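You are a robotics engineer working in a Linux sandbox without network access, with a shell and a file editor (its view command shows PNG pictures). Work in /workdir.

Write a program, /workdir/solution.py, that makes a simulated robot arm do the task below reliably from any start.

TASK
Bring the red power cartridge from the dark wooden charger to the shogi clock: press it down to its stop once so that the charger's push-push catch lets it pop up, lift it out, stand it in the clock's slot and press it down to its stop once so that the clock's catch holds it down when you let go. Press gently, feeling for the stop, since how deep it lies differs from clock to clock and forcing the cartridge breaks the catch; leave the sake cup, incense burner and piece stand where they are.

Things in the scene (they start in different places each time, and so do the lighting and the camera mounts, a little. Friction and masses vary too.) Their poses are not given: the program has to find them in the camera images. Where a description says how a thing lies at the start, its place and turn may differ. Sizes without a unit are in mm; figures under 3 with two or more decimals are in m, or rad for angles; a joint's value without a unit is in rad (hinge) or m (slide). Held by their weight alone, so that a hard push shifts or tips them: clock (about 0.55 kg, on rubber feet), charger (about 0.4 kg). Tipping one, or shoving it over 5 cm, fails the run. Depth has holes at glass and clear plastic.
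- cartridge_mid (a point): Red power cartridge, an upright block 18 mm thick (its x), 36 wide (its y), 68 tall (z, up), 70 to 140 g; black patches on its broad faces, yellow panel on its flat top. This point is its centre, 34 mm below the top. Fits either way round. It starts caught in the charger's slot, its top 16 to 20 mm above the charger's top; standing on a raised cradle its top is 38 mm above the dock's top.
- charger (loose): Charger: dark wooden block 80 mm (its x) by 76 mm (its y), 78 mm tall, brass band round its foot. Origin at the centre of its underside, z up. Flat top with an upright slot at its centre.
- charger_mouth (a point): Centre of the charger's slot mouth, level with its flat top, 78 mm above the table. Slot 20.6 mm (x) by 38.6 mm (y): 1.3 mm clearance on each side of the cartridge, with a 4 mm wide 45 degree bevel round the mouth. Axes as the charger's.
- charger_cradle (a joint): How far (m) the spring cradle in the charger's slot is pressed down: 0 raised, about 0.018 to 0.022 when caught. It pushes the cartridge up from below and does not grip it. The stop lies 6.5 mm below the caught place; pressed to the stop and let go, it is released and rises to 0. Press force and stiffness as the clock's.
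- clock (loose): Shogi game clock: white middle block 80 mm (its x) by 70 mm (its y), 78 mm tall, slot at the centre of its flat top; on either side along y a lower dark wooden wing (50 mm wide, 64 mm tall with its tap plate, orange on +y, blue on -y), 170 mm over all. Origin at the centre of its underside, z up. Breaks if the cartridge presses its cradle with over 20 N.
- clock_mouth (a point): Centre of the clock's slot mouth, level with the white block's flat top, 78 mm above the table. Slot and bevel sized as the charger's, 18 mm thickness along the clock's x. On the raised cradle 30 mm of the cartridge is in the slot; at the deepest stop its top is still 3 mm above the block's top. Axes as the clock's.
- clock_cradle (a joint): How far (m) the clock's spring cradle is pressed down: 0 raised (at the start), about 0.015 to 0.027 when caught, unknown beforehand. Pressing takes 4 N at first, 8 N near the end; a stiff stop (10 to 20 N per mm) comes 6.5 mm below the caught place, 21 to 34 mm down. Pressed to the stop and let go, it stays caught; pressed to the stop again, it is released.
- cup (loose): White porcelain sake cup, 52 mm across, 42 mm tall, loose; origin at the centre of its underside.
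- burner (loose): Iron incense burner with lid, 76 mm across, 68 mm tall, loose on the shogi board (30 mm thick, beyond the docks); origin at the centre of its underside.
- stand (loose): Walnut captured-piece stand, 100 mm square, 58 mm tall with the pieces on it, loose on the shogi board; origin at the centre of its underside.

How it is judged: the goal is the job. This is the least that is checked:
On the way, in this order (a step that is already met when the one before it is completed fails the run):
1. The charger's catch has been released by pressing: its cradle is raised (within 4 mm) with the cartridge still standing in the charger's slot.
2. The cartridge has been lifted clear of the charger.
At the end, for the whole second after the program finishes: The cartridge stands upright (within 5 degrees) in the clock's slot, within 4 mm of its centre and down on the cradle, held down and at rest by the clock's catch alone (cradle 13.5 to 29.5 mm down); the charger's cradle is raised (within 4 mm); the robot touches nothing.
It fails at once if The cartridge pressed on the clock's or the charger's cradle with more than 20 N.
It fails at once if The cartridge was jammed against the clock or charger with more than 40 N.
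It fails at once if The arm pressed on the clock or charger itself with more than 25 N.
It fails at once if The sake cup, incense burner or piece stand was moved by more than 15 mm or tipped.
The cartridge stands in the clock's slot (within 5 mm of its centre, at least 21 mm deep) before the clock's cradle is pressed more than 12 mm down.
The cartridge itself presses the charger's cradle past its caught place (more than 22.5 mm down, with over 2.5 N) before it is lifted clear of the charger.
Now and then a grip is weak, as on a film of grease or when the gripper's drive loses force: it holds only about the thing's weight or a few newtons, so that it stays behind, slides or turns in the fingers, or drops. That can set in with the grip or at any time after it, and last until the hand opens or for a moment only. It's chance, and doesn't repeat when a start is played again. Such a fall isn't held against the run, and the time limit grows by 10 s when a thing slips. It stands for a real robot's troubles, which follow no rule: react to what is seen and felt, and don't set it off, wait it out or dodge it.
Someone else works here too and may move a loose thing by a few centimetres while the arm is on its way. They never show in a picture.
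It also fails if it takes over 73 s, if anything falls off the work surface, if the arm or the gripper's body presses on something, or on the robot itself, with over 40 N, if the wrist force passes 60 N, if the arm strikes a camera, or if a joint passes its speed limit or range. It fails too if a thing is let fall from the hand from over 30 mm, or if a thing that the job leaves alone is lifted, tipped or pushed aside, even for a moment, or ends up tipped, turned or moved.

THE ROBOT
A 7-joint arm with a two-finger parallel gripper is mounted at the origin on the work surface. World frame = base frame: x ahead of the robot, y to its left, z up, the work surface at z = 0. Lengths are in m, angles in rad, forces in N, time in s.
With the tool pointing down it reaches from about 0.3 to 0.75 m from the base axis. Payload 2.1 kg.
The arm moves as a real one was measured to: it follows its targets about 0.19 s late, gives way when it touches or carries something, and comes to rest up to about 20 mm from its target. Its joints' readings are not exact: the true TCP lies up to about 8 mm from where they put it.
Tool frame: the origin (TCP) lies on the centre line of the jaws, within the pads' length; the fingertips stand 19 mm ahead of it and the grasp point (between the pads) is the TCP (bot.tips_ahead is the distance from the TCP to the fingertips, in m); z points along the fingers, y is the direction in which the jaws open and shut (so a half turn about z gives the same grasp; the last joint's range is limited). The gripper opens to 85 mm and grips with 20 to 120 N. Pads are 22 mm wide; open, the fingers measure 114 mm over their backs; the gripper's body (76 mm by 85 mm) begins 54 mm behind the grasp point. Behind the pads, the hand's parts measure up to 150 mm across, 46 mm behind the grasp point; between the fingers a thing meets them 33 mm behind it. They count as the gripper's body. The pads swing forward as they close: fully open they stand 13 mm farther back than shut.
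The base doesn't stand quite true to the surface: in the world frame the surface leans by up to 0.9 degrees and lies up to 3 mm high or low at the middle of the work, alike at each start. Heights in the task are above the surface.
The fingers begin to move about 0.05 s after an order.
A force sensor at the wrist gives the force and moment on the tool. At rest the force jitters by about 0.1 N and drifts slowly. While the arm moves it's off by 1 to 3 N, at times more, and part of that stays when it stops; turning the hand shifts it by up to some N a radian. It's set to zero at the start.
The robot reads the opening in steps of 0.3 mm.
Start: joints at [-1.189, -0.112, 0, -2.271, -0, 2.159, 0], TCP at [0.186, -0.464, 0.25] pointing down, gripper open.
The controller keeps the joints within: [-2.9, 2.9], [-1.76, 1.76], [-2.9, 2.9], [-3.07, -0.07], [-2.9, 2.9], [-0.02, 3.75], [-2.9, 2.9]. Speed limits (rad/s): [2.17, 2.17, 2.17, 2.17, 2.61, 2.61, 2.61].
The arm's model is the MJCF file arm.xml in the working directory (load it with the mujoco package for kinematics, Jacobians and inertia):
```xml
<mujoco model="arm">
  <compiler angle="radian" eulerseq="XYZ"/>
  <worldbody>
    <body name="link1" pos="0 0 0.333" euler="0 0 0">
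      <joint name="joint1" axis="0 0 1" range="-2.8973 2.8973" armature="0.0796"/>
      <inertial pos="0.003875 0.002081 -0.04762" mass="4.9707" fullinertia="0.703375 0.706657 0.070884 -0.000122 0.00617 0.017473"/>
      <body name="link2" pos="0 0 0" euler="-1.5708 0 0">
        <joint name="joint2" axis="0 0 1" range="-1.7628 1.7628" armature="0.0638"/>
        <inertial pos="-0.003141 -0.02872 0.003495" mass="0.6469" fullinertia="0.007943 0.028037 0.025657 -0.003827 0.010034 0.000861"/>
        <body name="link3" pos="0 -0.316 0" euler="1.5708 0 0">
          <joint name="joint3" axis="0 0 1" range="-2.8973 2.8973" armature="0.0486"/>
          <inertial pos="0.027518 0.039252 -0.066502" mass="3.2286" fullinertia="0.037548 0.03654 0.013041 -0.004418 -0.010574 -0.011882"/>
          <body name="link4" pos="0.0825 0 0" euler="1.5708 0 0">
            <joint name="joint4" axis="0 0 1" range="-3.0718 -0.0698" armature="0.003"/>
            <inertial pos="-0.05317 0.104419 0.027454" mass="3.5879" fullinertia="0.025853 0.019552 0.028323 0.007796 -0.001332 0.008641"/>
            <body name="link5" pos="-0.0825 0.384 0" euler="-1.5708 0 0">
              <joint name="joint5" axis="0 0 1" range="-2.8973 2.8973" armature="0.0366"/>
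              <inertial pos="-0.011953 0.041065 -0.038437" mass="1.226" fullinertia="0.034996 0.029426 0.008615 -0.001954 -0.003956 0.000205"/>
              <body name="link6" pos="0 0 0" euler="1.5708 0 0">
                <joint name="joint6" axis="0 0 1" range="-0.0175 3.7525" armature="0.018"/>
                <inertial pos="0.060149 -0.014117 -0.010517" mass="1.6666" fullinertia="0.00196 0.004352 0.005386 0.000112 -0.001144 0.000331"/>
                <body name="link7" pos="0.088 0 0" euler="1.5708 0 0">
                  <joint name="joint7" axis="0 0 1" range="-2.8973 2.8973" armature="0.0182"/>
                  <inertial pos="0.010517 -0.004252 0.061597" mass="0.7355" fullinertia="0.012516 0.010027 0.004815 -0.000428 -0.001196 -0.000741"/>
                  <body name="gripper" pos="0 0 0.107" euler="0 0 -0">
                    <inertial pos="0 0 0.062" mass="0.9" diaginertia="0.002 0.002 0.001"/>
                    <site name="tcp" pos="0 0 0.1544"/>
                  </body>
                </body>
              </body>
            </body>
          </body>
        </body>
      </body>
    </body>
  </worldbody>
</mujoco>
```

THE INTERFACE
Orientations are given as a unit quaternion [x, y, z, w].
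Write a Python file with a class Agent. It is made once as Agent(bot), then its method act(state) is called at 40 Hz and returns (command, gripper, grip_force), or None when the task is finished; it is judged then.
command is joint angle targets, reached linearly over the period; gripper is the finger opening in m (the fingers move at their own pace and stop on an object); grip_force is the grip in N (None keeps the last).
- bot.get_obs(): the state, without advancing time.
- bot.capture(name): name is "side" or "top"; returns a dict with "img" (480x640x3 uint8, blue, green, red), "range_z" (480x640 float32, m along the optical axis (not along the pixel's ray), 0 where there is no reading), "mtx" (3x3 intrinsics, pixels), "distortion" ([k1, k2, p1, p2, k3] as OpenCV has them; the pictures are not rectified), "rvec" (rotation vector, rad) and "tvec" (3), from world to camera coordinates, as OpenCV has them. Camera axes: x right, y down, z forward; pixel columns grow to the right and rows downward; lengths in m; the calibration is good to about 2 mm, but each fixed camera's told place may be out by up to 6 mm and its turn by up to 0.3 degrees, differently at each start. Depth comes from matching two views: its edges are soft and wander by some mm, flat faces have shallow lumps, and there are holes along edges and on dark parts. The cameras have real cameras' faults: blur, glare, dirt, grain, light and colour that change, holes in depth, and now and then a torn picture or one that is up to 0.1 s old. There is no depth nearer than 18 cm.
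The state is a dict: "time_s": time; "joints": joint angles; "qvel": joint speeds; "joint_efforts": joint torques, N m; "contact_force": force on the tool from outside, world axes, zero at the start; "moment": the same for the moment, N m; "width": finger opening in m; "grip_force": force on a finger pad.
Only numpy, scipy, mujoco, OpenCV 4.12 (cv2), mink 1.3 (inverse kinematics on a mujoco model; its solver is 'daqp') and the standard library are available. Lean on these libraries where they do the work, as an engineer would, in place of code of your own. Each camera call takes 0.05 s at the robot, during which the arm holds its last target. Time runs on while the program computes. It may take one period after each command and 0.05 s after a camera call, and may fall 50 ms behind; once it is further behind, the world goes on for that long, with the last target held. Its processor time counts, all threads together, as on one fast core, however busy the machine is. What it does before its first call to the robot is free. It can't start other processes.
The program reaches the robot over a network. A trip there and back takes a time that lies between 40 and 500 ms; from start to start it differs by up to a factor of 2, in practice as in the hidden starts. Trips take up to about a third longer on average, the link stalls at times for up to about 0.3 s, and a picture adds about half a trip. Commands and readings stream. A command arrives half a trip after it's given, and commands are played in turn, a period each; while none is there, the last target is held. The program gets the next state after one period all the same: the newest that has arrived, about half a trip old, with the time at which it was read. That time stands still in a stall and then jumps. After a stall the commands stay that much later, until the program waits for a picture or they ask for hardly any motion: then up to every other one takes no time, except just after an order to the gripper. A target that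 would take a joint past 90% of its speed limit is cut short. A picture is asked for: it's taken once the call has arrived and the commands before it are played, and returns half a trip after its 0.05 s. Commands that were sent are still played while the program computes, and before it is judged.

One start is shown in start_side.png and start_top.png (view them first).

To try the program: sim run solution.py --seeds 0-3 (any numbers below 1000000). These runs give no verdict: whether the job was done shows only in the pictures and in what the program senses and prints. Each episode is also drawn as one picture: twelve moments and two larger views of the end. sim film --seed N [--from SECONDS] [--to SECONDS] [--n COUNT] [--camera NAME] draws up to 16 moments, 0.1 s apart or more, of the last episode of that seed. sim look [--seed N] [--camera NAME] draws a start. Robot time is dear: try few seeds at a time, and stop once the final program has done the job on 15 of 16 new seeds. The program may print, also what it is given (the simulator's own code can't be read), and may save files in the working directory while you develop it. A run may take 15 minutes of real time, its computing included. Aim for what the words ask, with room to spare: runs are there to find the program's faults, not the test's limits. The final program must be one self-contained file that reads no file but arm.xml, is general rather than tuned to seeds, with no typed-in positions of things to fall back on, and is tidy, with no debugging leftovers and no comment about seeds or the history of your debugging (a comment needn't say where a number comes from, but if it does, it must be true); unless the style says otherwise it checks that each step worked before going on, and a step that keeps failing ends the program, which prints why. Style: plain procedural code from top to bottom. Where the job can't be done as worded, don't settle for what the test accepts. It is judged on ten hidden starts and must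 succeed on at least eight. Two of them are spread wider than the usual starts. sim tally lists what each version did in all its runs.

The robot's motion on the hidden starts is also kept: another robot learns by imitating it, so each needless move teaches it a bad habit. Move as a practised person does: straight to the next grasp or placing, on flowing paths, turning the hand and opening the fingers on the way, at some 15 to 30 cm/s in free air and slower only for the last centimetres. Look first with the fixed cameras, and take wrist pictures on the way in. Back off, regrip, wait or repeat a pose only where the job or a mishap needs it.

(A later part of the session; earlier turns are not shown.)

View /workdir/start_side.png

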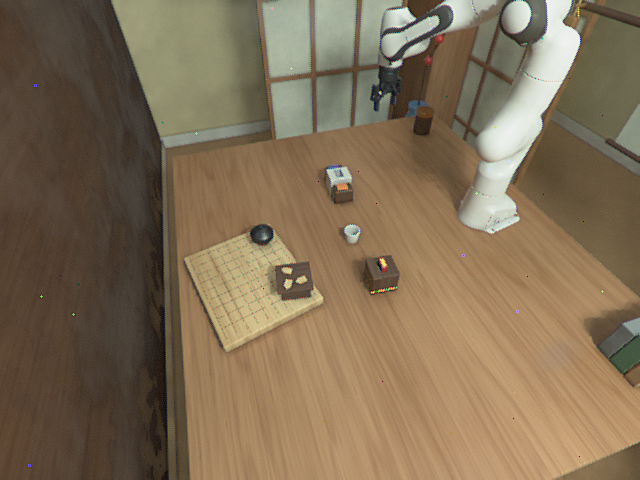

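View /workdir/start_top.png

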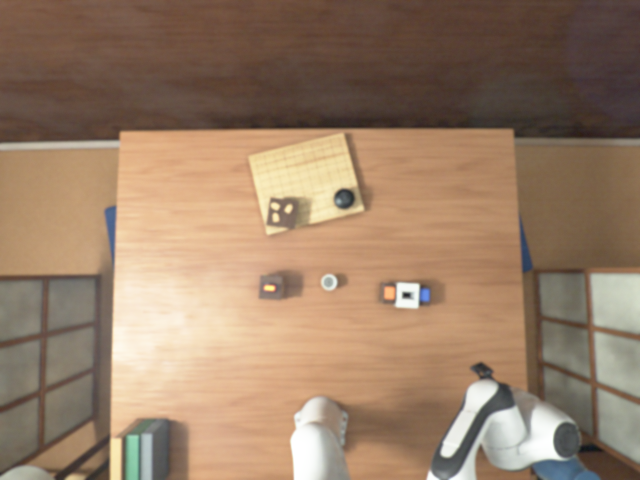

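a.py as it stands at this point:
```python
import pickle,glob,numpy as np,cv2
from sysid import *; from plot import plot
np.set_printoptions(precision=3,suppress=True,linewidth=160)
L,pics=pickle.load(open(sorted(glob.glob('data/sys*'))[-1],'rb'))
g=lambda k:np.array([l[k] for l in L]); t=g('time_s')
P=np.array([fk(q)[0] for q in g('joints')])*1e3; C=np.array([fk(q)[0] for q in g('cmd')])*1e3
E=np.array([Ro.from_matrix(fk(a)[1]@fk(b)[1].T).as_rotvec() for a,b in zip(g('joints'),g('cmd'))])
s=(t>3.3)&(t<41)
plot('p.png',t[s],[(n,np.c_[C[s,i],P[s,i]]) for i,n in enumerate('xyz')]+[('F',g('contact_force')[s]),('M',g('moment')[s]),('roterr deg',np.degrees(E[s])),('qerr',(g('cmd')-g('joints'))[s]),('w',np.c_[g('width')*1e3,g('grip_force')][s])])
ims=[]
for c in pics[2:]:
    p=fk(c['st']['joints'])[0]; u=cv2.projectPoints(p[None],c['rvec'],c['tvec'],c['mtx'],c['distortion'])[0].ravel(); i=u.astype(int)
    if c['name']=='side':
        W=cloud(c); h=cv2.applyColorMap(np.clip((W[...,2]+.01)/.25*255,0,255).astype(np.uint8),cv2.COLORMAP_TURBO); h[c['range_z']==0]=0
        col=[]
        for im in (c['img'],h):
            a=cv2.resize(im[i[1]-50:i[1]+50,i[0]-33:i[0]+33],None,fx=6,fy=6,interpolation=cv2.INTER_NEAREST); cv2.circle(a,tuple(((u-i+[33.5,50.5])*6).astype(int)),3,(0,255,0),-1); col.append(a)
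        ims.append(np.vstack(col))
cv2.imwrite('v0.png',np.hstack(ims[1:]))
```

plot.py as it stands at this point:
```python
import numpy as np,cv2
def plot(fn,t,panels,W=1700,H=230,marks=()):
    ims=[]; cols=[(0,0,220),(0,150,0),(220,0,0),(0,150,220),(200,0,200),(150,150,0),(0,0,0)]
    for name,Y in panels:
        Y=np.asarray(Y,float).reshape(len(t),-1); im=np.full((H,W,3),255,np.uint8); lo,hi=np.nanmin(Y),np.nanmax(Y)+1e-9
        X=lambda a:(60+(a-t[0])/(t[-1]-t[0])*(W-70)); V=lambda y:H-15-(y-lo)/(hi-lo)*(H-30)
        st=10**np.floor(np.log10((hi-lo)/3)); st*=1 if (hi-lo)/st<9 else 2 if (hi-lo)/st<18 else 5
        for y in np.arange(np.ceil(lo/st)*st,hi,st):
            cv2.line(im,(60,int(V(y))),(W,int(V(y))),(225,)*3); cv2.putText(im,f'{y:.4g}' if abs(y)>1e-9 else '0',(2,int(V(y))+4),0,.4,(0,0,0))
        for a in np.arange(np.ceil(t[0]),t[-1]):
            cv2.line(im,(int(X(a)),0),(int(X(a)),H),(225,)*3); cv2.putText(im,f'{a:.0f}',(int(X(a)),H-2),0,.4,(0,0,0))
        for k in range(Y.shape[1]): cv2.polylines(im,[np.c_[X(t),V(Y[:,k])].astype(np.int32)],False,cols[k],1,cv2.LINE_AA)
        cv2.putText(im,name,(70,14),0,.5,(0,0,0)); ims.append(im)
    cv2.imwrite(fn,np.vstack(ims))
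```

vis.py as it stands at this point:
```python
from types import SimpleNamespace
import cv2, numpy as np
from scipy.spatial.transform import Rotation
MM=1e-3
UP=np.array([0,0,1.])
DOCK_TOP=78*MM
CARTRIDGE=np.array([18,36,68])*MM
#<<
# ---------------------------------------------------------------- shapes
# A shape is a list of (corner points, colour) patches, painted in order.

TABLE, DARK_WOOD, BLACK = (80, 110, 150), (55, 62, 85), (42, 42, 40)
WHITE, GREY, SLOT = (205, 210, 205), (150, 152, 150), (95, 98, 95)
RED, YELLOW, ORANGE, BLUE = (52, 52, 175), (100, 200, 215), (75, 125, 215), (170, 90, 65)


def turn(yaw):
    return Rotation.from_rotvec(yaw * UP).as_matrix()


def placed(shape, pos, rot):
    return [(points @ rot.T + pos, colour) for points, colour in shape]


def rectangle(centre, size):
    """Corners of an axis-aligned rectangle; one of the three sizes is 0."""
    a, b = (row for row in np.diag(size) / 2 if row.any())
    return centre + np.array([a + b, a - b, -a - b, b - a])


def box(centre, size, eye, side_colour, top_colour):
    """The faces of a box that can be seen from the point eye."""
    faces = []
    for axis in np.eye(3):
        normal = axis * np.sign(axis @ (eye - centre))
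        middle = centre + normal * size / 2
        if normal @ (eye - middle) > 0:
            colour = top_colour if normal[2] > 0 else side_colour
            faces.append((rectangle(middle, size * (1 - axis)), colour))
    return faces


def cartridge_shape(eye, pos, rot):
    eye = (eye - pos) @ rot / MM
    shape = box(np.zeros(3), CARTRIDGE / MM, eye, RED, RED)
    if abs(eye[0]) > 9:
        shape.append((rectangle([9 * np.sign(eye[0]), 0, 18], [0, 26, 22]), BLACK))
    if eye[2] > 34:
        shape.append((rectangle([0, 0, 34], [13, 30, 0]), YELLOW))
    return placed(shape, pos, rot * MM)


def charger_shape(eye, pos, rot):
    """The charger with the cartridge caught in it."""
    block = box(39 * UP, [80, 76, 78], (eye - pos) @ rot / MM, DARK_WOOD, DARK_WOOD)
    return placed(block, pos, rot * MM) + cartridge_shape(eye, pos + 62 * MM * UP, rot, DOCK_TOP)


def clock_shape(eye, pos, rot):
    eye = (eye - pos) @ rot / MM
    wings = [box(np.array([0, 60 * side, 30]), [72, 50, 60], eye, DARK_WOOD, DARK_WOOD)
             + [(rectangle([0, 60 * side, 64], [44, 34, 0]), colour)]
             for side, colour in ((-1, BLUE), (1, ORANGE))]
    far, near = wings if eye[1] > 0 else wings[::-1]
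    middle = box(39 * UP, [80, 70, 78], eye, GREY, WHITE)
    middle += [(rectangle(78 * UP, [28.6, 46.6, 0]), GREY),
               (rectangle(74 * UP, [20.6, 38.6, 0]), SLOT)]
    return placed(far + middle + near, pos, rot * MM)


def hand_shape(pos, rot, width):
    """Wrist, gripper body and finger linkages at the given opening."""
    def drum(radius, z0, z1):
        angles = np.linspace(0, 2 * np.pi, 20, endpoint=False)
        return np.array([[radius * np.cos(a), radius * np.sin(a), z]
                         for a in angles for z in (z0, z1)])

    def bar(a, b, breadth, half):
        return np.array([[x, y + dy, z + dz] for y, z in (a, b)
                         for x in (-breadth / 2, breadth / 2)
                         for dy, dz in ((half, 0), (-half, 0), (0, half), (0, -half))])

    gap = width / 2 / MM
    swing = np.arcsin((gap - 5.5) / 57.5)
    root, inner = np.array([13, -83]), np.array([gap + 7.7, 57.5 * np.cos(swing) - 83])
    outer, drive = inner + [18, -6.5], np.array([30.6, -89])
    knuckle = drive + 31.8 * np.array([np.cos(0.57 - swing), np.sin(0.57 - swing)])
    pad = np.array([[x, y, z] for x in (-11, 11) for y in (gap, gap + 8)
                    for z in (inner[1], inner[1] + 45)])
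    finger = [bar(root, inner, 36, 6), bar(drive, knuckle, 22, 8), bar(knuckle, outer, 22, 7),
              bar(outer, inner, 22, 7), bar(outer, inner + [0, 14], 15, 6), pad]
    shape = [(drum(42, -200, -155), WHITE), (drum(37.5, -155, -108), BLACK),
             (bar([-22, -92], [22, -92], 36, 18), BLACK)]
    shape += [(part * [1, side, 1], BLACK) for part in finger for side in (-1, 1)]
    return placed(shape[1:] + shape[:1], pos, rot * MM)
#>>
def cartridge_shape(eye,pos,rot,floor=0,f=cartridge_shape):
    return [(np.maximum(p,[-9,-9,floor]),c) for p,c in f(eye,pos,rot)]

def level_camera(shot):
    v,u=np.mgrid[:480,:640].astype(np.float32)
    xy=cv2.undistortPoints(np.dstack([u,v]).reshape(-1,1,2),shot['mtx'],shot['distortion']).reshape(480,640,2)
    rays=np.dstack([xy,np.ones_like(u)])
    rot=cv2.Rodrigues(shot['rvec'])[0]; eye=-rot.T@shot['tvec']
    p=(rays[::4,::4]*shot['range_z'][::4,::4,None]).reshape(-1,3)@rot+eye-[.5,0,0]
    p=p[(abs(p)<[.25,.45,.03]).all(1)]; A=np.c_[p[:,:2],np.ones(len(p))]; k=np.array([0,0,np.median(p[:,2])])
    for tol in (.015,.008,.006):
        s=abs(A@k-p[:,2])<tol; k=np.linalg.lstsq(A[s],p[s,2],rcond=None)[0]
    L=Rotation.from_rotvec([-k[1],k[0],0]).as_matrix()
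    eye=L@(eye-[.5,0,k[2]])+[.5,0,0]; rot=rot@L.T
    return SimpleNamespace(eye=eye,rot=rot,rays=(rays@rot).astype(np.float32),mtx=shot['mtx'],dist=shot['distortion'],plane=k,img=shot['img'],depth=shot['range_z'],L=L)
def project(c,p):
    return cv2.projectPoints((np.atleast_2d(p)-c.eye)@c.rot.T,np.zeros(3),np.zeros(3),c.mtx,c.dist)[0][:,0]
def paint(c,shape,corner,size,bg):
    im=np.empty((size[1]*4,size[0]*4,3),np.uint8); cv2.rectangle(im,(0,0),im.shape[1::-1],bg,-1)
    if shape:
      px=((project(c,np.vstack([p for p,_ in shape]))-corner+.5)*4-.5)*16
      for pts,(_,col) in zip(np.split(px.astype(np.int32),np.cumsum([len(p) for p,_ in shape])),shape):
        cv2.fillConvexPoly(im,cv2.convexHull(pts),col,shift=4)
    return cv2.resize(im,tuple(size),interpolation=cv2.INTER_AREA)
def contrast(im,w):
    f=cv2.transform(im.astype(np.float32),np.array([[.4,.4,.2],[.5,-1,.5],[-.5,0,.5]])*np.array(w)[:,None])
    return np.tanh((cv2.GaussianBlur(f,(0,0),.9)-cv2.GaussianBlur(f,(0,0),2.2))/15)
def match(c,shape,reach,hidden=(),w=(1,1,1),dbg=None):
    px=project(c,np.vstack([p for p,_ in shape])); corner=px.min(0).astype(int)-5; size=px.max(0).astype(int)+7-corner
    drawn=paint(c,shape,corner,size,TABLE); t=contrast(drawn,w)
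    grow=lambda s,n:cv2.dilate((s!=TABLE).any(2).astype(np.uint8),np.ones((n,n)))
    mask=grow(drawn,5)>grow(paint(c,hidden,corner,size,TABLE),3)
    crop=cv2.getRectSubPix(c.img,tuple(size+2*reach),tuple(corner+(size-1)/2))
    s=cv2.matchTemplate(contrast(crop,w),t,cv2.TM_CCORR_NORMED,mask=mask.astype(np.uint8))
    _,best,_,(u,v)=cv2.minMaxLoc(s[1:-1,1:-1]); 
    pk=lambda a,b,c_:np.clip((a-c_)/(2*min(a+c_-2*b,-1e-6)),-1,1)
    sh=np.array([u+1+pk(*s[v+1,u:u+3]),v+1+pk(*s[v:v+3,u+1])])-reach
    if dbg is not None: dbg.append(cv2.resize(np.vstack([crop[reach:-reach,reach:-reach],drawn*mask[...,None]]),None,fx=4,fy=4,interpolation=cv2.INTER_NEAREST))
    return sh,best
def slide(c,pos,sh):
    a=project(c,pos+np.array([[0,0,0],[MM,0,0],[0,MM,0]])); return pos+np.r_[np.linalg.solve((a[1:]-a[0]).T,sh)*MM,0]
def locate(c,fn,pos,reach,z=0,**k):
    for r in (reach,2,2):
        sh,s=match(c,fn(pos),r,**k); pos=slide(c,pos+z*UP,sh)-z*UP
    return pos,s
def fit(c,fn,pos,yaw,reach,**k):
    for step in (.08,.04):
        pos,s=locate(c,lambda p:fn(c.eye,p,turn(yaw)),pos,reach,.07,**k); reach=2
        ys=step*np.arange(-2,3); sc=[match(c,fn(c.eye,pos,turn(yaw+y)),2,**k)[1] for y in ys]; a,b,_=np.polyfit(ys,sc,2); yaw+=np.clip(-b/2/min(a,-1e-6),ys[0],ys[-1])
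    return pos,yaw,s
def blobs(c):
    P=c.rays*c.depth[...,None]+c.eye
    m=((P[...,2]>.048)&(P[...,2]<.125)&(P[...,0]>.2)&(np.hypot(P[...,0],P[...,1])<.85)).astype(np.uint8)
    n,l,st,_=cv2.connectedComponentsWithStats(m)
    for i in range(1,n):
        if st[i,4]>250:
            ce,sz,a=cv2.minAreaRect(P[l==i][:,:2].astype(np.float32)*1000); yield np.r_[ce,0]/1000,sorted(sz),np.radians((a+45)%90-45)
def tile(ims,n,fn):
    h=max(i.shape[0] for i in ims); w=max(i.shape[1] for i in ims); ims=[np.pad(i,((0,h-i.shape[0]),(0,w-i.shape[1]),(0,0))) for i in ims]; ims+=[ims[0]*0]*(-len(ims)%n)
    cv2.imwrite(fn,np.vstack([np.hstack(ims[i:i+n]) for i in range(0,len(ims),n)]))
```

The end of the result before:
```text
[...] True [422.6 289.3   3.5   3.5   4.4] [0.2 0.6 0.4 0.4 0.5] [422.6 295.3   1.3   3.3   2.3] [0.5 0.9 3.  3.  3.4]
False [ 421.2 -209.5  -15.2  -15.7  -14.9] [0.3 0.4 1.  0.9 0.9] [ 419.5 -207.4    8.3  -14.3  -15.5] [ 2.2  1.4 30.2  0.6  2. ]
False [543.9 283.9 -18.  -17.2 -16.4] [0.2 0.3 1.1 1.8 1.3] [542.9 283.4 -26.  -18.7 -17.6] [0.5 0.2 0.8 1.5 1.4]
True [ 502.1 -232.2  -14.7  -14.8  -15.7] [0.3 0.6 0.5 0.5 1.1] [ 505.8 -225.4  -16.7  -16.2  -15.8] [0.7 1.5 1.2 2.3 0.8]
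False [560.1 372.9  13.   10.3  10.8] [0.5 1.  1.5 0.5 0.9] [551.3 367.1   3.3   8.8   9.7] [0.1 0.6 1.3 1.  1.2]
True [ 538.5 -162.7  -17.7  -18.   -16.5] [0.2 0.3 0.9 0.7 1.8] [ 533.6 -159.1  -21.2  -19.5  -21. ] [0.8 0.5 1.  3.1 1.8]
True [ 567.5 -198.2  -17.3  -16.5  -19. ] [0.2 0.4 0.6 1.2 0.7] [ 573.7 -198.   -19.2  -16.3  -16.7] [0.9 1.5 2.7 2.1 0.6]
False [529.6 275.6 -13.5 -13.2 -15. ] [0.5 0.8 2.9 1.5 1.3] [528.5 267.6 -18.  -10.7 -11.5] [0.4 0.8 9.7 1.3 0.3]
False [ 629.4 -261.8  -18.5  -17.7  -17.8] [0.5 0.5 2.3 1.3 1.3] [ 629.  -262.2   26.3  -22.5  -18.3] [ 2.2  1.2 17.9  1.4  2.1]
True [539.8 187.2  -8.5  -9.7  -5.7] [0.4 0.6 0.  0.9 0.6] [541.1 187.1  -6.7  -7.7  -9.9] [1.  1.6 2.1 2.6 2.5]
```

```bash
cd /workdir; cat > solution.py <<'E'
"""Bring the power cartridge from the charger to the shogi clock.

Things are found by drawing their known shapes and sliding the drawing over the picture.
The hand is found the same way, and the arm's model is shifted onto it at each dock, so
that the errors of the camera's mount and of the joints' readings cancel. Heights and
stops are found by touch. All positions are in a frame whose z = 0 is the work surface.

Each step is a generator that yields one robot command per period.
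"""
from collections import deque
from types import SimpleNamespace

import cv2
import mink
import mujoco
import numpy as np
from scipy.signal import convolve
from scipy.spatial.transform import Rotation

MM = 1e-3
PERIOD = 1 / 40
UP = np.array([0.0, 0.0, 1.0])
MID_REACH = np.array([0.5, 0.0, 0.0])
TRIES = 4

# The things.
CARTRIDGE = np.array([18, 36, 68]) * MM
HALF_LENGTH = CARTRIDGE[2] / 2
CARTRIDGE_WEIGHT = 1.0
DOCK_TOP = 78 * MM
RAISED = DOCK_TOP + 38 * MM        # the cartridge's top on a raised cradle
CAUGHT = DOCK_TOP + 18 * MM        # and about where a catch holds it

# The hand.
TIPS = 19 * MM
GRIP_FORCE = 60.0
GRIP_DEPTH = 10 * MM               # of the TCP below the cartridge's top
OPEN = 48 * MM
SHUT = 0.0
HOVER = RAISED + TIPS + 16 * MM    # height of the TCP for a look at a dock

# Speeds (m/s, rad/s) and forces (N).
TRAVEL, NEAR, FEEL, PRESS = 0.28, 0.12, 0.03, 0.013
TURN_SPEED = 1.2
TOUCH_FORCE, STOP_FORCE, BLOCKED_FORCE = 1.5, 11.0, 9.0

# The arm's servo, fitted to logged motion: springs and dampers at the joints and at the
# flange, dry friction, and a load and torques that it leaves uncompensated.
JOINT_SPRING = np.diag([40.0, 30, 50, 25, 35, 25, 10])
JOINT_DAMPER = np.diag([4.0, 6, 5, 5, 3, 2, 1])
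FLANGE_SPRING = np.diag([400.0] * 3 + [15] * 3)
FLANGE_DAMPER = np.diag([37.0] * 3 + [2] * 3)
FRICTION = np.array([0.92, 1.15, 0.70, 0.89, 0.73, 0.70, 0.52])
TORQUE_BIAS = np.array([-0.45, 0.03, 0.34, -0.47, 0.02, -0.25, 0.02])
SAG_LOAD = 3.65
LAG = 10                           # periods from a command to the reading that shows it

# Colours (blue, green, red).
TABLE, DARK_WOOD, BLACK = (80, 110, 150), (55, 62, 85), (42, 42, 40)
WHITE, SHADE, BEVEL, SLOT = (205, 210, 205), (182,) * 3, (126,) * 3, (135,) * 3
RED, YELLOW, ORANGE, BLUE = (52, 52, 175), (100, 200, 215), (75, 125, 215), (170, 90, 65)
GOOD_MATCH = 0.4


class GiveUp(Exception):
    """A step keeps failing."""


# ---------------------------------------------------------------------------- shapes
# A shape is a list of convex patches (corner points, colour), painted in order.
# Sizes inside these functions are in mm.

def turn(angle, axis=UP):
    return Rotation.from_rotvec(angle * np.asarray(axis)).as_matrix()


def placed(shape, pos, rot):
    return [(points @ rot.T * MM + pos, colour) for points, colour in shape]


def rectangle(centre, size):
    """Corners of a rectangle along the axes; one of the three sizes is 0."""
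    a, b = (row for row in np.diag(size) / 2 if row.any())
    return centre + np.array([a + b, a - b, -a - b, b - a])


def box(centre, size, eye, side_colour, top_colour):
    """The faces of a box that can be seen from the point eye."""
    faces = []
    for axis in np.eye(3):
        normal = axis * np.sign(axis @ (eye - centre))
        middle = centre + normal * size / 2
        if normal @ (eye - middle) > 0:
            colour = top_colour if normal[2] > 0 else side_colour
            faces.append((rectangle(middle, (1 - axis) * size), colour))
    return faces


def drum(radius, z0, z1):
    ring = radius * np.exp(2j * np.pi * np.arange(20) / 20)
    return np.array([[p.real, p.imag, z] for p in ring for z in (z0, z1)])


def bar(a, b, breadth, radius):
    """A link of the hand between two points in the tool's y-z plane."""
    return np.array([[x, y + dy, z + dz] for y, z in (a, b) for x in (-breadth / 2, breadth / 2)
                     for dy, dz in ((radius, 0), (-radius, 0), (0, radius), (0, -radius))])


def cartridge_shape(eye, pos, rot, floor=0.0):
    """The part of the cartridge, centred on pos, that lies above the height floor."""
    eye = (eye - pos) @ rot / MM
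    shape = box(np.zeros(3), CARTRIDGE / MM, eye, RED, RED)
    if abs(eye[0]) > 9:
        shape.append((rectangle([9 * np.sign(eye[0]), 0, 20], [0, 24, 20]), BLACK))
    if eye[2] > 34:
        shape.append((rectangle(34 * UP, [13, 30, 0]), YELLOW))
    return [(np.maximum(points, [-np.inf, -np.inf, floor]), colour)
            for points, colour in placed(shape, pos, rot)]


def clock_shape(eye, pos, rot):
    """The clock with its slot's mouth at pos."""
    eye = (eye - pos) @ rot / MM
    wings = [box([0, 60 * side, -51], [70, 50, 54], eye, DARK_WOOD, DARK_WOOD)
             + box([4, 60 * side, -16], [40, 33, 4], eye, colour, colour)
             for side, colour in ((-1, BLUE), (1, ORANGE))]
    far, near = wings if eye[1] > 0 else wings[::-1]
    middle = box(-39 * UP, [80, 70, 78], eye, SHADE, WHITE)
    slot = [(rectangle(0 * UP, [28.6, 46.6, 0]), BEVEL),
            (rectangle(-4 * UP, [20.6, 38.6, 0]), SLOT)]
    return placed(far + middle + slot + near, pos, rot)


def hand_shape(pos, rot, width):
    """The gripper's body, its finger linkages at this opening, and the wrist."""
    gap = width / 2 / MM
    swing = np.arcsin((gap - 5.5) / 57.5)
    root, drive = np.array([13, -83]), np.array([28.6, -87])
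    inner = root + 57.5 * np.array([np.sin(swing), np.cos(swing)])
    outer = inner + [18, -6.5]
    knuckle = drive + 31.8 * np.array([np.cos(0.57 - swing), np.sin(0.57 - swing)])
    pad = np.array([[x, y, inner[1] + z]
                    for x in (-11, 11) for y in (gap, gap + 10) for z in (0, 45)])
    finger = [bar(root, inner, 28, 5), bar(drive, knuckle, 10, 6), bar(knuckle, outer, 24, 7),
              bar(outer, inner, 12, 7), pad]
    parts = [drum(35.5, -155, -107), bar([-19, -84], [19, -84], 32, 20)]
    parts += [part * [1, side, 1] for part in finger for side in (-1, 1)]
    return placed([(part, BLACK) for part in parts] + [(drum(38, -220, -155), WHITE)], pos, rot)


# ---------------------------------------------------------------------------- seeing

def open_camera(bot, name):
    """Take a first picture, and level the camera's pose on the work surface in it."""
    shot = bot.capture(name)
    depth = shot["range_z"]
    rows, cols = np.indices(depth.shape, np.float32)
    flat = cv2.undistortPoints(np.dstack([cols, rows]).reshape(-1, 1, 2),
                               shot["mtx"], shot["distortion"])
    rays = np.dstack([flat.reshape(*depth.shape, 2), np.ones_like(rows)])
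    rot = cv2.Rodrigues(shot["rvec"])[0]
    eye = -rot.T @ shot["tvec"] - MID_REACH
    points = (rays[::3, ::3] * depth[::3, ::3, None]).reshape(-1, 3) @ rot + eye
    points = points[(abs(points) < [0.25, 0.45, 0.03]).all(axis=1)]
    terms = np.c_[points[:, :2], np.ones(len(points))]
    plane = np.median(points[:, 2]) * UP
    for band in (15 * MM, 8 * MM, 6 * MM):
        near = abs(terms @ plane - points[:, 2]) < band
        plane = np.linalg.lstsq(terms[near], points[near, 2], rcond=None)[0]
    lean = np.array([-plane[1], plane[0], 0.0])
    level = Rotation.from_rotvec(lean).as_matrix()
    return SimpleNamespace(name=name, mtx=shot["mtx"], distortion=shot["distortion"], lean=lean,
                           eye=level @ (eye - plane[2] * UP) + MID_REACH, rot=rot @ level.T,
                           rays=cv2.transform(rays, level @ rot.T), img=shot["img"], depth=depth)


def take_picture(rig, cam):
    shot = rig.bot.capture(cam.name)
    cam.img, cam.depth = shot["img"], shot["range_z"]
    sense(rig, rig.bot.get_obs())


def point_cloud(cam):
    return cam.rays * cv2.medianBlur(cam.depth, 3)[..., None] + cam.eye.astype(np.float32)


def project(cam, points):
    return cv2.projectPoints((points - cam.eye) @ cam.rot.T, np.zeros(3), np.zeros(3),
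                             cam.mtx, cam.distortion)[0][:, 0]


def paint(cam, shape, corner, size, ground):
    """The shape as the camera would see it, in a window of the picture."""
    canvas = np.empty((size[1] * 4, size[0] * 4, 3), np.uint8)
    cv2.rectangle(canvas, (0, 0), canvas.shape[1::-1], ground, cv2.FILLED)
    for points, colour in shape:
        pixels = (project(cam, points) - corner + 0.5) * 4 - 0.5
        cv2.fillConvexPoly(canvas, cv2.convexHull(np.int32(pixels * 16)), colour, shift=4)
    return cv2.resize(canvas, tuple(size), interpolation=cv2.INTER_AREA)


def contrast(img):
    """Local contrast in brightness and two colour channels; little changed by lighting."""
    mix = np.array([[0.4, 0.4, 0.2], [0.5, -1, 0.5], [-0.5, 0, 0.5]])
    img = cv2.transform(img.astype(np.float32), mix)
    return np.tanh((cv2.GaussianBlur(img, (0, 0), 0.9) - cv2.GaussianBlur(img, (0, 0), 2.2)) / 15)


def peak(before, best, after):
    """Where the parabola through three evenly spaced scores is highest."""
    return np.clip((before - after) / (2 * min(before + after - 2 * best, -1e-6)), -1, 1)


def match(cam, shape, reach, ground=TABLE, cover=()):
    """Score and pixel shift of the shape's best match, ignoring what cover hides."""
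    pixels = project(cam, np.vstack([points for points, _ in shape]))
    corner = pixels.min(axis=0).astype(int) - 5
    size = pixels.max(axis=0).astype(int) + 7 - corner
    drawing = paint(cam, shape, corner, size, ground)
    shown = np.uint8((drawing != ground).any(axis=2))
    hidden = np.uint8((paint(cam, cover, corner, size, ground) != ground).any(axis=2))
    mask = np.uint8(cv2.dilate(shown, np.ones((5, 5))) > cv2.dilate(hidden, np.ones((3, 3))))
    window = cv2.getRectSubPix(cam.img, tuple(size + 2 * reach), tuple(corner + (size - 1) / 2))
    scores = cv2.matchTemplate(contrast(window), contrast(drawing), cv2.TM_CCORR_NORMED, mask=mask)
    scores = np.nan_to_num(scores, posinf=0, neginf=0)
    _, score, _, (u, v) = cv2.minMaxLoc(scores[1:-1, 1:-1])
    fine = peak(*scores[v + 1, u:u + 3]), peak(*scores[v:v + 3, u + 1])
    return score, np.add((u + 1 - reach, v + 1 - reach), fine)


def locate(cam, shape_at, pos, reach, **options):
    """Slide a shape level from pos until it matches; returns the score and the position."""
    for pixels in (reach, 2, 2):
        score, shift = match(cam, shape_at(pos), pixels, **options)
        probe = project(cam, pos + np.eye(3, k=-1) * MM)
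        pos = pos + np.r_[np.linalg.solve((probe[1:] - probe[0]).T, shift) * MM, 0]
    return score, pos


def locate_clock(cam, pos, yaw, reach, cover=()):
    """Score, mouth position and yaw of the clock near the given pose."""
    for step in (0.15, 0.08, 0.04):
        score, pos = locate(cam, lambda p: clock_shape(cam.eye, p, turn(yaw)), pos, reach,
                            cover=cover)
        shapes = [clock_shape(cam.eye, pos, turn(yaw + extra)) for extra in (-step, 0, step)]
        yaw += step * peak(*(match(cam, shape, 2, cover=cover)[0] for shape in shapes))
        reach = 2
    return score, pos, yaw


def locate_standing(cam, place, top, reach, cover=()):
    """Score and position of the top of a cartridge that stands this high at a place."""
    def shape_at(pos):
        return cartridge_shape(cam.eye, pos - HALF_LENGTH * UP, turn(place.yaw), place.pos[2])

    return locate(cam, shape_at, np.r_[place.pos[:2], top], reach, ground=place.colour, cover=cover)


def footprint(points):
    """Centre, sides (shorter first) and heading of the shorter side of a patch of points."""
    centre, sides, angle = cv2.minAreaRect(np.float32(points[:, :2] / MM))
    yaw = np.radians(angle + 90 * (sides[0] > sides[1]))
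    return np.array(centre) * MM, np.sort(sides) * MM, yaw


def find_docks(cam):
    """The best charger and clock among the blocks of their height, or None."""
    cloud = point_cloud(cam)
    x, y, z = cv2.split(cloud)
    raised = (z > 45 * MM) & (z < 125 * MM) & (x > 0.1) & (np.hypot(x, y) < 0.9)
    count, labels, stats, _ = cv2.connectedComponentsWithStats(np.uint8(raised))
    chargers, clocks = [], []
    for label in range(1, count):
        if stats[label, cv2.CC_STAT_AREA] < 250:
            continue
        centre, sides, heading = footprint(cloud[labels == label])
        mouth = np.r_[centre, DOCK_TOP]
        reach = 4 if sides[0] < 0.1 else 30     # a broad patch is two things run together
        for yaw in (heading, heading + np.pi / 2):
            dock = SimpleNamespace(pos=mouth, yaw=yaw, colour=DARK_WOOD)
            dock.score, top = locate_standing(cam, dock, CAUGHT, reach)
            dock.pos = np.r_[top[:2], DOCK_TOP]
            chargers.append(dock)
        for yaw in (heading, heading + np.pi) if sides[1] > 0.14 else ():
            score, pos = locate(cam, lambda p: clock_shape(cam.eye, p, turn(yaw)), mouth, reach)
            clocks.append(SimpleNamespace(pos=pos, yaw=yaw, colour=WHITE, score=score))
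    chargers = [dock for dock in chargers if stands_proud(cam, cloud, dock.pos)]
    if not chargers or not clocks:
        return None
    best = [max(docks, key=lambda dock: dock.score) for docks in (chargers, clocks)]
    return best if min(dock.score for dock in best) > GOOD_MATCH else None


def stands_proud(cam, cloud, mouth):
    """Whether something sticks up at this point out of a top as high as a dock's."""
    u, v = np.maximum(project(cam, mouth[None])[0].astype(int), 15)
    points = cloud[v - 15:v + 16, u - 15:u + 16].reshape(-1, 3) - mouth
    radius = np.linalg.norm(points[:, :2], axis=1)
    middle, ring = points[radius < 8 * MM, 2], points[abs(radius - 29 * MM) < 4 * MM, 2]
    return (len(middle) > 0 and len(ring) > 0 and abs(np.median(ring)) < 8 * MM
            and np.median(middle) - np.median(ring) > 8 * MM)


def survey(rig):
    """Find both docks from above, and bring the two cameras and the arm into one frame."""
    rig.top, rig.side = open_camera(rig.bot, "top"), open_camera(rig.bot, "side")
    level = Rotation.from_rotvec((rig.top.lean + rig.side.lean) / 2)
    rig.base.pos = level.apply(rig.base.pos - MID_REACH) + MID_REACH
    rig.base.quat = np.roll(level.as_quat(), 1)
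    sense(rig, rig.state)
    rig.plan.update(rig.state["joints"])
    rig.pos, rig.rot = rig.tcp.copy(), rig.tcp_rot.copy()
    for _ in range(TRIES):
        docks = find_docks(rig.top)
        if docks:
            charger, clock = docks
            _, clock.pos, clock.yaw = locate_clock(rig.top, clock.pos, clock.yaw, 2)
            charger_score, top = locate_standing(rig.side, charger, CAUGHT, 9)
            clock_score, mouth = locate(
                rig.side, lambda p: clock_shape(rig.side.eye, p, turn(clock.yaw)), clock.pos, 9)
            if min(charger_score, clock_score) > GOOD_MATCH:
                rig.top.eye[:2] += (top - charger.pos + mouth - clock.pos)[:2] / 2
                charger.pos, clock.pos = np.r_[top[:2], DOCK_TOP], mouth
                rig.charger, rig.clock = docks
                return
        take_picture(rig, rig.top)
        take_picture(rig, rig.side)
    raise GiveUp("the charger with its cartridge and the clock were not both found")


def look(rig):
    """Take a side picture with the arm at rest and shift the arm's model onto the hand in it."""
    yield from wait(rig, 0.12)
    for _ in range(TRIES):
        take_picture(rig, rig.side)
        forearm = placed([(drum(55, -235, -185), WHITE)], rig.tcp, rig.tcp_rot)
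        score, pos = locate(rig.side, lambda p: hand_shape(p, rig.tcp_rot, rig.state["width"]),
                            rig.tcp, 10, cover=forearm)
        if score > GOOD_MATCH:
            shift_arm(rig, pos - rig.tcp)
            return
    raise GiveUp("the side camera does not show the hand")


def look_for_cartridge(rig, place, tops):
    """Top of the cartridge that stands at the place, at one of these heights, or None."""
    for _ in range(2):
        yield from look(rig)
        hand = hand_shape(rig.tcp, rig.tcp_rot, rig.state["width"])
        score, top = max((locate_standing(rig.side, place, z, 24, hand) for z in tops),
                         key=lambda found: found[0])
        if score > GOOD_MATCH:
            return top
    return None


def follow_charger(rig, top):
    """Put the charger under the cartridge's top; if it was moved, measure its turn again."""
    charger, mouth = rig.charger, np.r_[top[:2], DOCK_TOP]
    if np.linalg.norm(mouth - charger.pos) > 7 * MM:
        points = point_cloud(rig.side).reshape(-1, 3)
        points = points[abs(points[:, 2] - 65 * MM) < 20 * MM] - mouth
        points = points[np.linalg.norm(points[:, :2], axis=1) < 62 * MM]
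        if len(points) > 100:
            charger.yaw += (footprint(points)[2] - charger.yaw + np.pi / 4) % (np.pi / 2) - np.pi / 4
    charger.pos = mouth


def look_at_clock(rig):
    """Measure the clock's pose and the held cartridge's place in the hand in one picture."""
    cam, clock = rig.side, rig.clock
    for _ in range(TRIES):
        yield from look(rig)
        rot = rig.tcp_rot @ rig.held_rot
        expected = rig.tcp + rig.tcp_rot @ rig.held_pos
        seen, pos = locate(cam, lambda p: cartridge_shape(cam.eye, p, rot), expected, 10)
        cover = hand_shape(rig.tcp, rig.tcp_rot, rig.state["width"])
        cover += cartridge_shape(cam.eye, pos, rot)
        score, mouth, yaw = locate_clock(cam, clock.pos, clock.yaw, 24, cover)
        print("clock", seen, (pos - expected) / MM, score, (mouth - clock.pos) / MM, yaw - clock.yaw)
        if min(seen, score) > GOOD_MATCH:
            if np.linalg.norm(mouth - clock.pos) > 4 * MM or abs(yaw - clock.yaw) > 0.06:
                clock.pos, clock.yaw = mouth, yaw
            rig.held_pos = (pos - rig.tcp) @ rig.tcp_rot
            return
    raise GiveUp("the side camera does not show the cartridge over the clock")


# ---------------------------------------------------------------------------- moving

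def make_rig(bot):
    """Everything that the steps share."""
    model = mujoco.MjModel.from_xml_path("arm.xml")
    posture = mink.PostureTask(model, cost=[0, 0, 0.02, 0, 0, 0, 0])
    posture.set_target(np.zeros(7))
    return SimpleNamespace(
        bot=bot, model=model, base=model.body("link1"), measured=mujoco.MjData(model),
        plan=mink.Configuration(model), limits=[mink.ConfigurationLimit(model)],
        tasks=[mink.FrameTask("tcp", "site", position_cost=10, orientation_cost=3), posture],
        speed=np.zeros(7), rubbing=np.zeros(7), trim=np.zeros(3), trail=deque(maxlen=LAG + 5),
        forces=deque(maxlen=8), zero=np.zeros(3), state=None, width=SHUT, held_pos=None)


def sense(rig, state):
    rig.fresh = rig.state is None or state["time_s"] > rig.state["time_s"]
    rig.state = state
    rig.measured.qpos[:] = state["joints"]
    mujoco.mj_kinematics(rig.model, rig.measured)
    site = rig.measured.site("tcp")
    rig.tcp, rig.tcp_rot = site.xpos.copy(), site.xmat.reshape(3, 3).copy()
    rig.forces.append(state["contact_force"])
    rig.force = np.mean(list(rig.forces)[-3:], axis=0) - rig.zero


def tare(rig):
    rig.zero = np.median(rig.forces, axis=0)


def shift_arm(rig, shift):
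    """Correct where the arm is thought to be, without moving it."""
    rig.base.pos += shift
    rig.plan.update()
    rig.pos, rig.tcp = rig.pos + shift, rig.tcp + shift
    rig.trail.clear()


def solve_joints(rig, plan, pos, rot, rounds):
    rig.tasks[0].set_target(mink.SE3.from_rotation_and_translation(mink.SO3.from_matrix(rot), pos))
    for _ in range(rounds):
        step = mink.solve_ik(plan, rig.tasks, 1.0, "daqp", damping=1e-3, limits=rig.limits)
        plan.integrate_inplace(step, 1.0)


def command(rig, pressing=0.0):
    """The command that takes the hand to rig.pos and rig.rot.

    The joint targets lead the plan by as much as the servo's springs need to overcome
    damping, inertia, friction and sag. Under a pressing force the hand stays soft along
    the vertical, but is kept from bending aside.
    """
    rig.trail.append(rig.pos.copy())
    steady = len(rig.trail) > LAG + 2 and np.ptp(list(rig.trail)[:-LAG + 3], axis=0)[:2].max() < MM
    if steady and rig.fresh and np.linalg.norm(rig.force) < TOUCH_FORCE:
        error = (rig.trail[-LAG - 1] - rig.tcp)[:2]
        rig.trim[:2] += 2 * PERIOD * (error - np.clip(error, -0.4 * MM, 0.4 * MM))
        rig.trim = np.clip(rig.trim, -4 * MM, 4 * MM)

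    before = rig.plan.q
    solve_joints(rig, rig.plan, rig.pos + rig.trim, rig.rot, 2)
    speed = (rig.plan.q - before) / PERIOD
    rig.rubbing = np.clip(rig.rubbing + speed * PERIOD / 0.0007, -1, 1)
    to_world = np.kron(np.eye(2), rig.rot)
    flange = to_world @ rig.plan.get_frame_jacobian("gripper", "body")
    tcp = to_world @ rig.plan.get_frame_jacobian("tcp", "site")
    spring = JOINT_SPRING + flange.T @ FLANGE_SPRING @ flange
    damper = JOINT_DAMPER + flange.T @ FLANGE_DAMPER @ flange
    load = SAG_LOAD + CARTRIDGE_WEIGHT * (rig.held_pos is not None)
    acceleration = np.clip((speed - rig.speed) / PERIOD, -4, 4)
    torque = (damper @ speed + rig.plan.get_inertia_matrix() @ acceleration
              + FRICTION * rig.rubbing + TORQUE_BIAS + load * flange[2])
    rig.speed = speed
    bend = np.linalg.solve(spring, pressing * tcp[2])
    aside = np.linalg.pinv(tcp) @ (tcp @ bend * [1, 1, 0, 1, 1, 1])
    return rig.plan.q + np.linalg.solve(spring, torque) - aside, rig.width, GRIP_FORCE


def wait(rig, seconds):
    for _ in range(round(seconds / PERIOD)):
        yield command(rig)


def leg(pos, speed, rot=None, width=None):
    """A stretch of a move; the fingers are ordered to width at its end."""
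    return SimpleNamespace(pos=pos, speed=speed, rot=rot, width=width)


def dropped(rig):
    return rig.held_pos is not None and rig.state["width"] < 0.6 * CARTRIDGE[0]


def move(rig, *legs, sink=0.0):
    """Go through the legs in one flowing motion, ending at rest or sinking at this speed.

    Brakes to a halt on the way if the cartridge leaves the hand.
    """
    blend = 0.6 if any(part.speed > NEAR for part in legs) else 0.35
    start_rot = rig.rot
    times, poses = [0.0], [np.r_[rig.pos, 0, 0, 0]]
    for part in legs:
        twist = poses[-1][3:]
        if part.rot is not None:
            twist = Rotation.from_matrix(part.rot @ start_rot.T).as_rotvec()
        pose = np.r_[part.pos + (part is legs[-1]) * sink * blend / 2 * UP, twist]
        change = pose - poses[-1]
        times.append(times[-1] + max(np.linalg.norm(change[:3]) / part.speed,
                                     np.linalg.norm(change[3:]) / TURN_SPEED, PERIOD))
        poses.append(pose)
    clock = np.arange(-blend, times[-1] + blend + PERIOD, PERIOD)
    path = np.column_stack([np.interp(clock, times, column) for column in np.transpose(poses)])
    path[:, 2] -= sink * np.maximum(clock - times[-1], 0)
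    window = np.sin(np.linspace(0, np.pi, round(blend / PERIOD) + 1))[:, None]
    path = convolve(path, window / window.sum(), "valid", "direct")

    index, pace = 1.0, 1.0
    while index < len(path) - 1 and pace > 0:
        pace -= 0.08 * dropped(rig)
        index += pace
        pose = np.array([np.interp(index, np.arange(len(path)), column) for column in path.T])
        rig.pos, rig.rot = pose[:3], Rotation.from_rotvec(pose[3:]).as_matrix() @ start_rot
        for part, end in zip(legs, times[1:]):
            if part.width is not None and index * PERIOD >= end + blend / 2:
                rig.width = part.width
        yield command(rig)


def pointing_down(rig, yaw):
    """The hand pointing down with its jaws along this heading, the easier way for the wrist."""
    heading = (yaw - np.pi / 2) % np.pi + np.pi / 2
    jaws = np.array([np.cos(heading), np.sin(heading), 0.0])
    return np.column_stack([np.cross(jaws, -UP), jaws, -UP])


def at_height(pos, z):
    return np.r_[pos[:2], z]


# ---------------------------------------------------------------------------- the job

def press(rig, top, yaw, least_travel):
    """Press the cartridge's top with the shut fingertips until its stop is felt.

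    Returns the height of the tips at first touch, or None if no cartridge gave way there.
    """
    rot = pointing_down(rig, yaw)
    if np.linalg.norm((top - rig.pos)[:2]) > 15 * MM:
        legs = [leg(at_height(top, rig.pos[2] - 5 * MM), NEAR, rot)]
    else:
        legs = []
    tare(rig)
    yield from move(rig, *legs, leg(top + (TIPS + 4 * MM) * UP, NEAR / 2, rot), sink=FEEL)
    touch = None
    while rig.force[2] < STOP_FORCE:
        if rig.force[2] < TOUCH_FORCE:
            touch = None
        elif touch is None:
            touch = rig.tcp[2]
        missed = touch is None and rig.tcp[2] - TIPS < top[2] - 13 * MM
        if missed or rig.tcp[2] - rig.pos[2] > 35 * MM:
            return None
        close = touch is not None and touch - rig.tcp[2] > least_travel - FEEL * (LAG + 4) * PERIOD
        rig.pos = rig.pos - rig.fresh * (PRESS if close else FEEL) * PERIOD * UP
        yield command(rig, max(rig.force[2], 0))
    print("press", (touch - TIPS - top[2]) / MM, (touch - rig.tcp[2]) / MM)
    if touch is None or touch - rig.tcp[2] < least_travel / 2:
        return None
    return touch - TIPS


def pop_up(rig):
    """Release the charger's catch; returns the top of the raised cartridge."""
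    charger = rig.charger
    hover = at_height(charger.pos, HOVER)
    yield from move(rig, leg(hover, TRAVEL, pointing_down(rig, charger.yaw)))
    for _ in range(TRIES + 1):
        top = yield from look_for_cartridge(rig, charger, (CAUGHT, RAISED))
        if top is None:
            raise GiveUp("the cartridge is no longer seen in the charger")
        follow_charger(rig, top)
        if top[2] == RAISED:
            return top
        if rig.width != SHUT:
            rig.width = SHUT
            yield from wait(rig, 0.2)
        touch = yield from press(rig, top, charger.yaw, 6.5 * MM)
        if touch is not None:
            shift_arm(rig, (CAUGHT - touch) * UP)
        yield from move(rig, leg(at_height(rig.pos, RAISED + TIPS + 2 * MM), NEAR / 2, width=OPEN),
                        leg(at_height(rig.pos, HOVER - 8 * MM), NEAR / 2))
    raise GiveUp("the charger's catch does not let the cartridge up")


def grip(rig, pos, rot, thickness):
    """Close on the cartridge, thought to be at this pose; returns whether it is held."""
    rig.width = SHUT
    for _ in range(round(1.5 / PERIOD)):
        before = rig.state["width"]
        yield command(rig)
        width = rig.state["width"]
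        if rig.fresh and width < thickness + 4 * MM and before - width < 0.5 * MM:
            break
    if abs(width - thickness) > 4 * MM:
        return False
    rig.held_pos = (pos - rig.tcp) @ rig.tcp_rot * [1, 0, 1]
    rig.held_rot = rig.rot.T @ rot
    return True


def carry_to_clock(rig, top, yaw):
    """Grasp the standing cartridge and bring it over the clock; returns whether it got there."""
    rig.width = OPEN
    grasp = top - GRIP_DEPTH * UP
    yield from move(rig, leg(top + (TIPS + 2 * MM) * UP, NEAR, pointing_down(rig, yaw)),
                    leg(grasp, NEAR * 0.7))
    if not (yield from grip(rig, top - HALF_LENGTH * UP, turn(yaw), CARTRIDGE[0])):
        return False
    hang = CARTRIDGE[2] - GRIP_DEPTH
    over = at_height(rig.clock.pos, DOCK_TOP + hang + 32 * MM)
    yield from move(rig, leg(at_height(rig.pos, DOCK_TOP + hang + 35 * MM), NEAR),
                    leg(over, TRAVEL, pointing_down(rig, rig.clock.yaw)))
    return not dropped(rig)


def lower_into_slot(rig):
    """Lower the held cartridge onto the clock's cradle, giving way to the bevel's push."""
    rot = pointing_down(rig, rig.clock.yaw)
    foot = rot @ (rig.held_pos - rig.held_rot @ UP * HALF_LENGTH)
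    mouth = rig.clock.pos - foot
    tare(rig)
    yield from move(rig, leg(at_height(mouth, (rig.pos[2] + mouth[2]) / 2 + 4 * MM), NEAR, rot),
                    leg(mouth + 3 * MM * UP, NEAR / 2), sink=FEEL)
    while not dropped(rig):
        depth = mouth[2] - rig.tcp[2]
        if depth > 12 * MM and mouth[2] - rig.pos[2] > 31 * MM:
            print("in", depth / MM, (rig.tcp - mouth) / MM, rig.force)
            return True
        if rig.force[2] > BLOCKED_FORCE or rig.tcp[2] - rig.pos[2] > 30 * MM:
            print("blocked", depth / MM, rig.force)
            return False
        push = rig.force[:2] - np.clip(rig.force[:2], -0.7, 0.7)
        speed = np.r_[np.clip(4 * push, -8, 8) * MM, -FEEL]
        if rig.force[2] > 2 * TOUCH_FORCE:
            speed[2] = -PRESS / 2
        rig.pos = rig.pos + rig.fresh * speed * PERIOD
        yield command(rig, max(rig.force[2], 0))
    return False


def let_go(rig):
    rig.width, rig.held_pos = OPEN, None
    yield from wait(rig, 0.1)


def stand_in_clock(rig, top):
    """Bring the raised cartridge into the clock's slot; returns its top there."""
    if not (yield from carry_to_clock(rig, top, rig.charger.yaw)):
        raise GiveUp("lost")
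    yield from look_at_clock(rig)
    if not (yield from lower_into_slot(rig)):
        raise GiveUp("not in")
    yield from let_go(rig)
    yield from move(rig, leg(at_height(rig.pos, RAISED + TIPS + 4 * MM), NEAR, width=SHUT),
                    leg(at_height(rig.pos, HOVER), NEAR))


def latch(rig):
    """Press the cartridge until the clock's catch holds it."""
    clock = rig.clock
    for _ in range(TRIES + 1):
        top = yield from look_for_cartridge(rig, clock, (CAUGHT, RAISED))
        if top is None:
            raise GiveUp("the cartridge is no longer seen in the clock")
        print("latch", (top - clock.pos) / MM)
        if top[2] == CAUGHT:
            return
        yield from press(rig, top, clock.yaw, 21 * MM)
        yield from move(rig, leg(at_height(rig.pos, CAUGHT + TIPS + 5 * MM), NEAR / 2),
                        leg(at_height(rig.pos, HOVER + 15 * MM), NEAR))
    raise GiveUp("the clock's catch does not hold the cartridge down")


def job(rig):
    survey(rig)
    top = yield from pop_up(rig)
    yield from stand_in_clock(rig, top)
    yield from latch(rig)
    print("Done: the clock's catch holds the cartridge.")


class Agent:
    def __init__(self, bot):
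        cv2.setNumThreads(1)
        self.rig = make_rig(bot)
        self.steps = job(self.rig)

    def act(self, state):
        sense(self.rig, state)
        try:
            return next(self.steps, None)
        except GiveUp as reason:
            print(f"Stopped: {reason}.")
            return None
E
cat > logtail.py <<'E'

import pickle as _pk, time as _tm
np.set_printoptions(precision=2,suppress=True)
_Base=Agent
class _Bot:
    def __init__(s,b): s.b=b; s.pics=[]
    def get_obs(s): return s.b.get_obs()
    def capture(s,n):
        c=s.b.capture(n); r=s.rig; s.pics.append(dict(c,name=n,st=s.b.get_obs(),base=(r.base.pos.copy(),r.base.quat.copy()),held=(r.held_pos,getattr(r,'held_rot',None)),docks=[dict(vars(getattr(r,k))) for k in('charger','clock') if hasattr(r,k)])); return c
_sa=shift_arm
def shift_arm(rig,s): print('  t=%.1f shift'%rig.state['time_s'],s/MM); _sa(rig,s)
class Agent(_Base):
    def __init__(s,bot): s.b=_Bot(bot); super().__init__(s.b); s.b.rig=s.rig; s.log=[]
    def save(s):
        fn='/workdir/data/run_%d.pkl'%(_tm.time_ns()//1000000); print(fn); _pk.dump((s.log,s.b.pics),open(fn,'wb'))
    def act(s,st):
        try: o=super().act(st)
        except Exception: s.save(); raise
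        if o is None: s.save(); return o
        g=s.steps; n=[]
        while g is not None: n.append(g.gi_code.co_name); g=g.gi_yieldfrom
        r=s.rig; s.log.append(dict(st,cmd=o[0],pos=r.pos.copy(),rot=r.rot,tcp=r.tcp,tcp_rot=r.tcp_rot,f=r.force,trim=r.trim.copy(),base=r.base.pos.copy(),tag='/'.join(n[1:]))); return o
E
cat > pl.py <<'E'
import pickle,glob,sys,numpy as np
from plot import plot
from scipy.spatial.transform import Rotation as Ro
f=sorted(glob.glob('data/run_*%s*'%(sys.argv[1] if len(sys.argv)>1 else '')))[-1]
L,pics=pickle.load(open(f,'rb')); g=lambda k:np.array([l[k] for l in L]); t=g('time_s')
P=g('tcp')-g('base'); C=g('pos')-g('base'); lag=min(range(5,14),key=lambda k:abs(np.roll(C,k,0)-P)[20:].mean()); print('lag',lag)
E=np.degrees(Ro.from_matrix(g('tcp_rot')@np.roll(g('rot'),lag,0).transpose(0,2,1)).as_rotvec())
print([(round(float(t[i]),1),L[i]['tag']) for i in range(len(L)) if i==0 or L[i]['tag']!=L[i-1]['tag']])
plot('p.png',t,[('z ref/meas',np.clip(np.c_[g('pos')[:,2],g('tcp')[:,2]]*1e3,0,190)),('xy err',np.clip((P-np.roll(C,lag,0))[:,:2]*1e3,-6,6)),('trim',g('trim')*1e3),('F',g('contact_force')),('M',g('moment')),('rot',np.clip(E,-2,2)),('w',np.c_[g('width')*1e3,g('grip_force')])])
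E
cat solution.py logtail.py > dev.py; sim run dev.py --seeds 0-1; python pl.py
```

```text
seed 0: ran (26.07 s, 0.18 s of it while the program computed)
  peaks (forces smoothed over 0.04 s; joint_speed as a share of its limit): {'wrist_N': 12.68, 'joint_speed': 0.41}
  printed:
      t=4.9 shift [-1.66  6.72  0.  ]
    press 7.945617166110294 8.006655906726474
      t=7.7 shift [-0.   -0.   -7.95]
      t=9.4 shift [-4.46 -6.74  0.  ]
    press 16.885939357471333 24.98456017526049
      t=13.1 shift [ -0.    -0.   -16.89]
      t=15.1 shift [-5.66 -9.14  0.  ]
      t=18.6 shift [0.62 1.03 0.  ]
      t=21.8 shift [-0.19 -0.05  0.  ]
    Stopped: the charger's catch does not let the cartridge up.
    /workdir/data/run_1799216061190.pkl
seed 1: ran (13.88 s, 0.66 s of it while the program computed)
  peaks (forces smoothed over 0.04 s; joint_speed as a share of its limit): {'wrist_N': 11.7, 'joint_speed': 0.37}
  printed:
      t=2.8 shift [-1.19  6.28  0.  ]
    press 6.555099412281176 7.237382254635855
      t=5.2 shift [-0.   -0.   -6.56]
      t=6.7 shift [-5.3  -8.87  0.  ]
      t=11.0 shift [-0.46 -2.64  0.  ]
    clock 0.3567984402179718 [ 0.52 -6.9   0.  ] 0.6709624528884888 [ 0.04 -0.01  0.  ] -0.005085710376144692
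      t=11.5 shift [-0.09 -0.02  0.  ]
    clock 0.3507086932659149 [ 0.82 -6.51  0.  ] 0.6714451909065247 [0.05 0.04 0.  ] -0.0036704919219524568
      t=11.9 shift [0.09 0.13 0.  ]
    clock 0.348602831363678 [ 0.51 -7.05  0.  ] 0.6714295744895935 [0.05 0.01 0.  ] -0.004256856530564068
      t=12.4 shift [-0.03 -0.13  0.  ]
    clock 0.3514472544193268 [ 0.54 -6.85  0.  ] 0.6705079674720764 [0.04 0.04 0.  ] -0.0037155097613447707
    Stopped: the side camera does not show the cartridge over the clock.
    /workdir/data/run_1799216049209.pkl
seed 0 drawn, picture: /workdir/pics/film_11_0.png
seed 1 drawn, picture: /workdir/pics/film_11_1.png
2 run
lag 10
[(0.0, 'pop_up/move'), (4.5, 'pop_up/look_for_cartridge/look/wait'), (4.6, 'pop_up/press/move'), (5.7, 'pop_up/press'), (7.7, 'pop_up/move'), (9.0, 'pop_up/look_for_cartridge/look/wait'), (9.1, 'pop_up/wait'), (9.6, 'pop_up/press/move'), (10.2, 'pop_up/press'), (13.1, 'pop_up/move'), (14.7, 'pop_up/look_for_cartridge/look/wait'), (14.8, 'pop_up/wait'), (15.3, 'pop_up/press/move'), (16.1, 'pop_up/press'), (17.0, 'pop_up/move'), (18.2, 'pop_up/look_for_cartridge/look/wait'), (18.3, 'pop_up/wait'), (18.8, 'pop_up/press/move'), (19.5, 'pop_up/press'), (20.3, 'pop_up/move'), (21.4, 'pop_up/look_for_cartridge/look/wait'), (21.6, 'pop_up/wait'), (22.0, 'pop_up/press/move'), (22.7, 'pop_up/press'), (23.5, 'pop_up/move')]
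```

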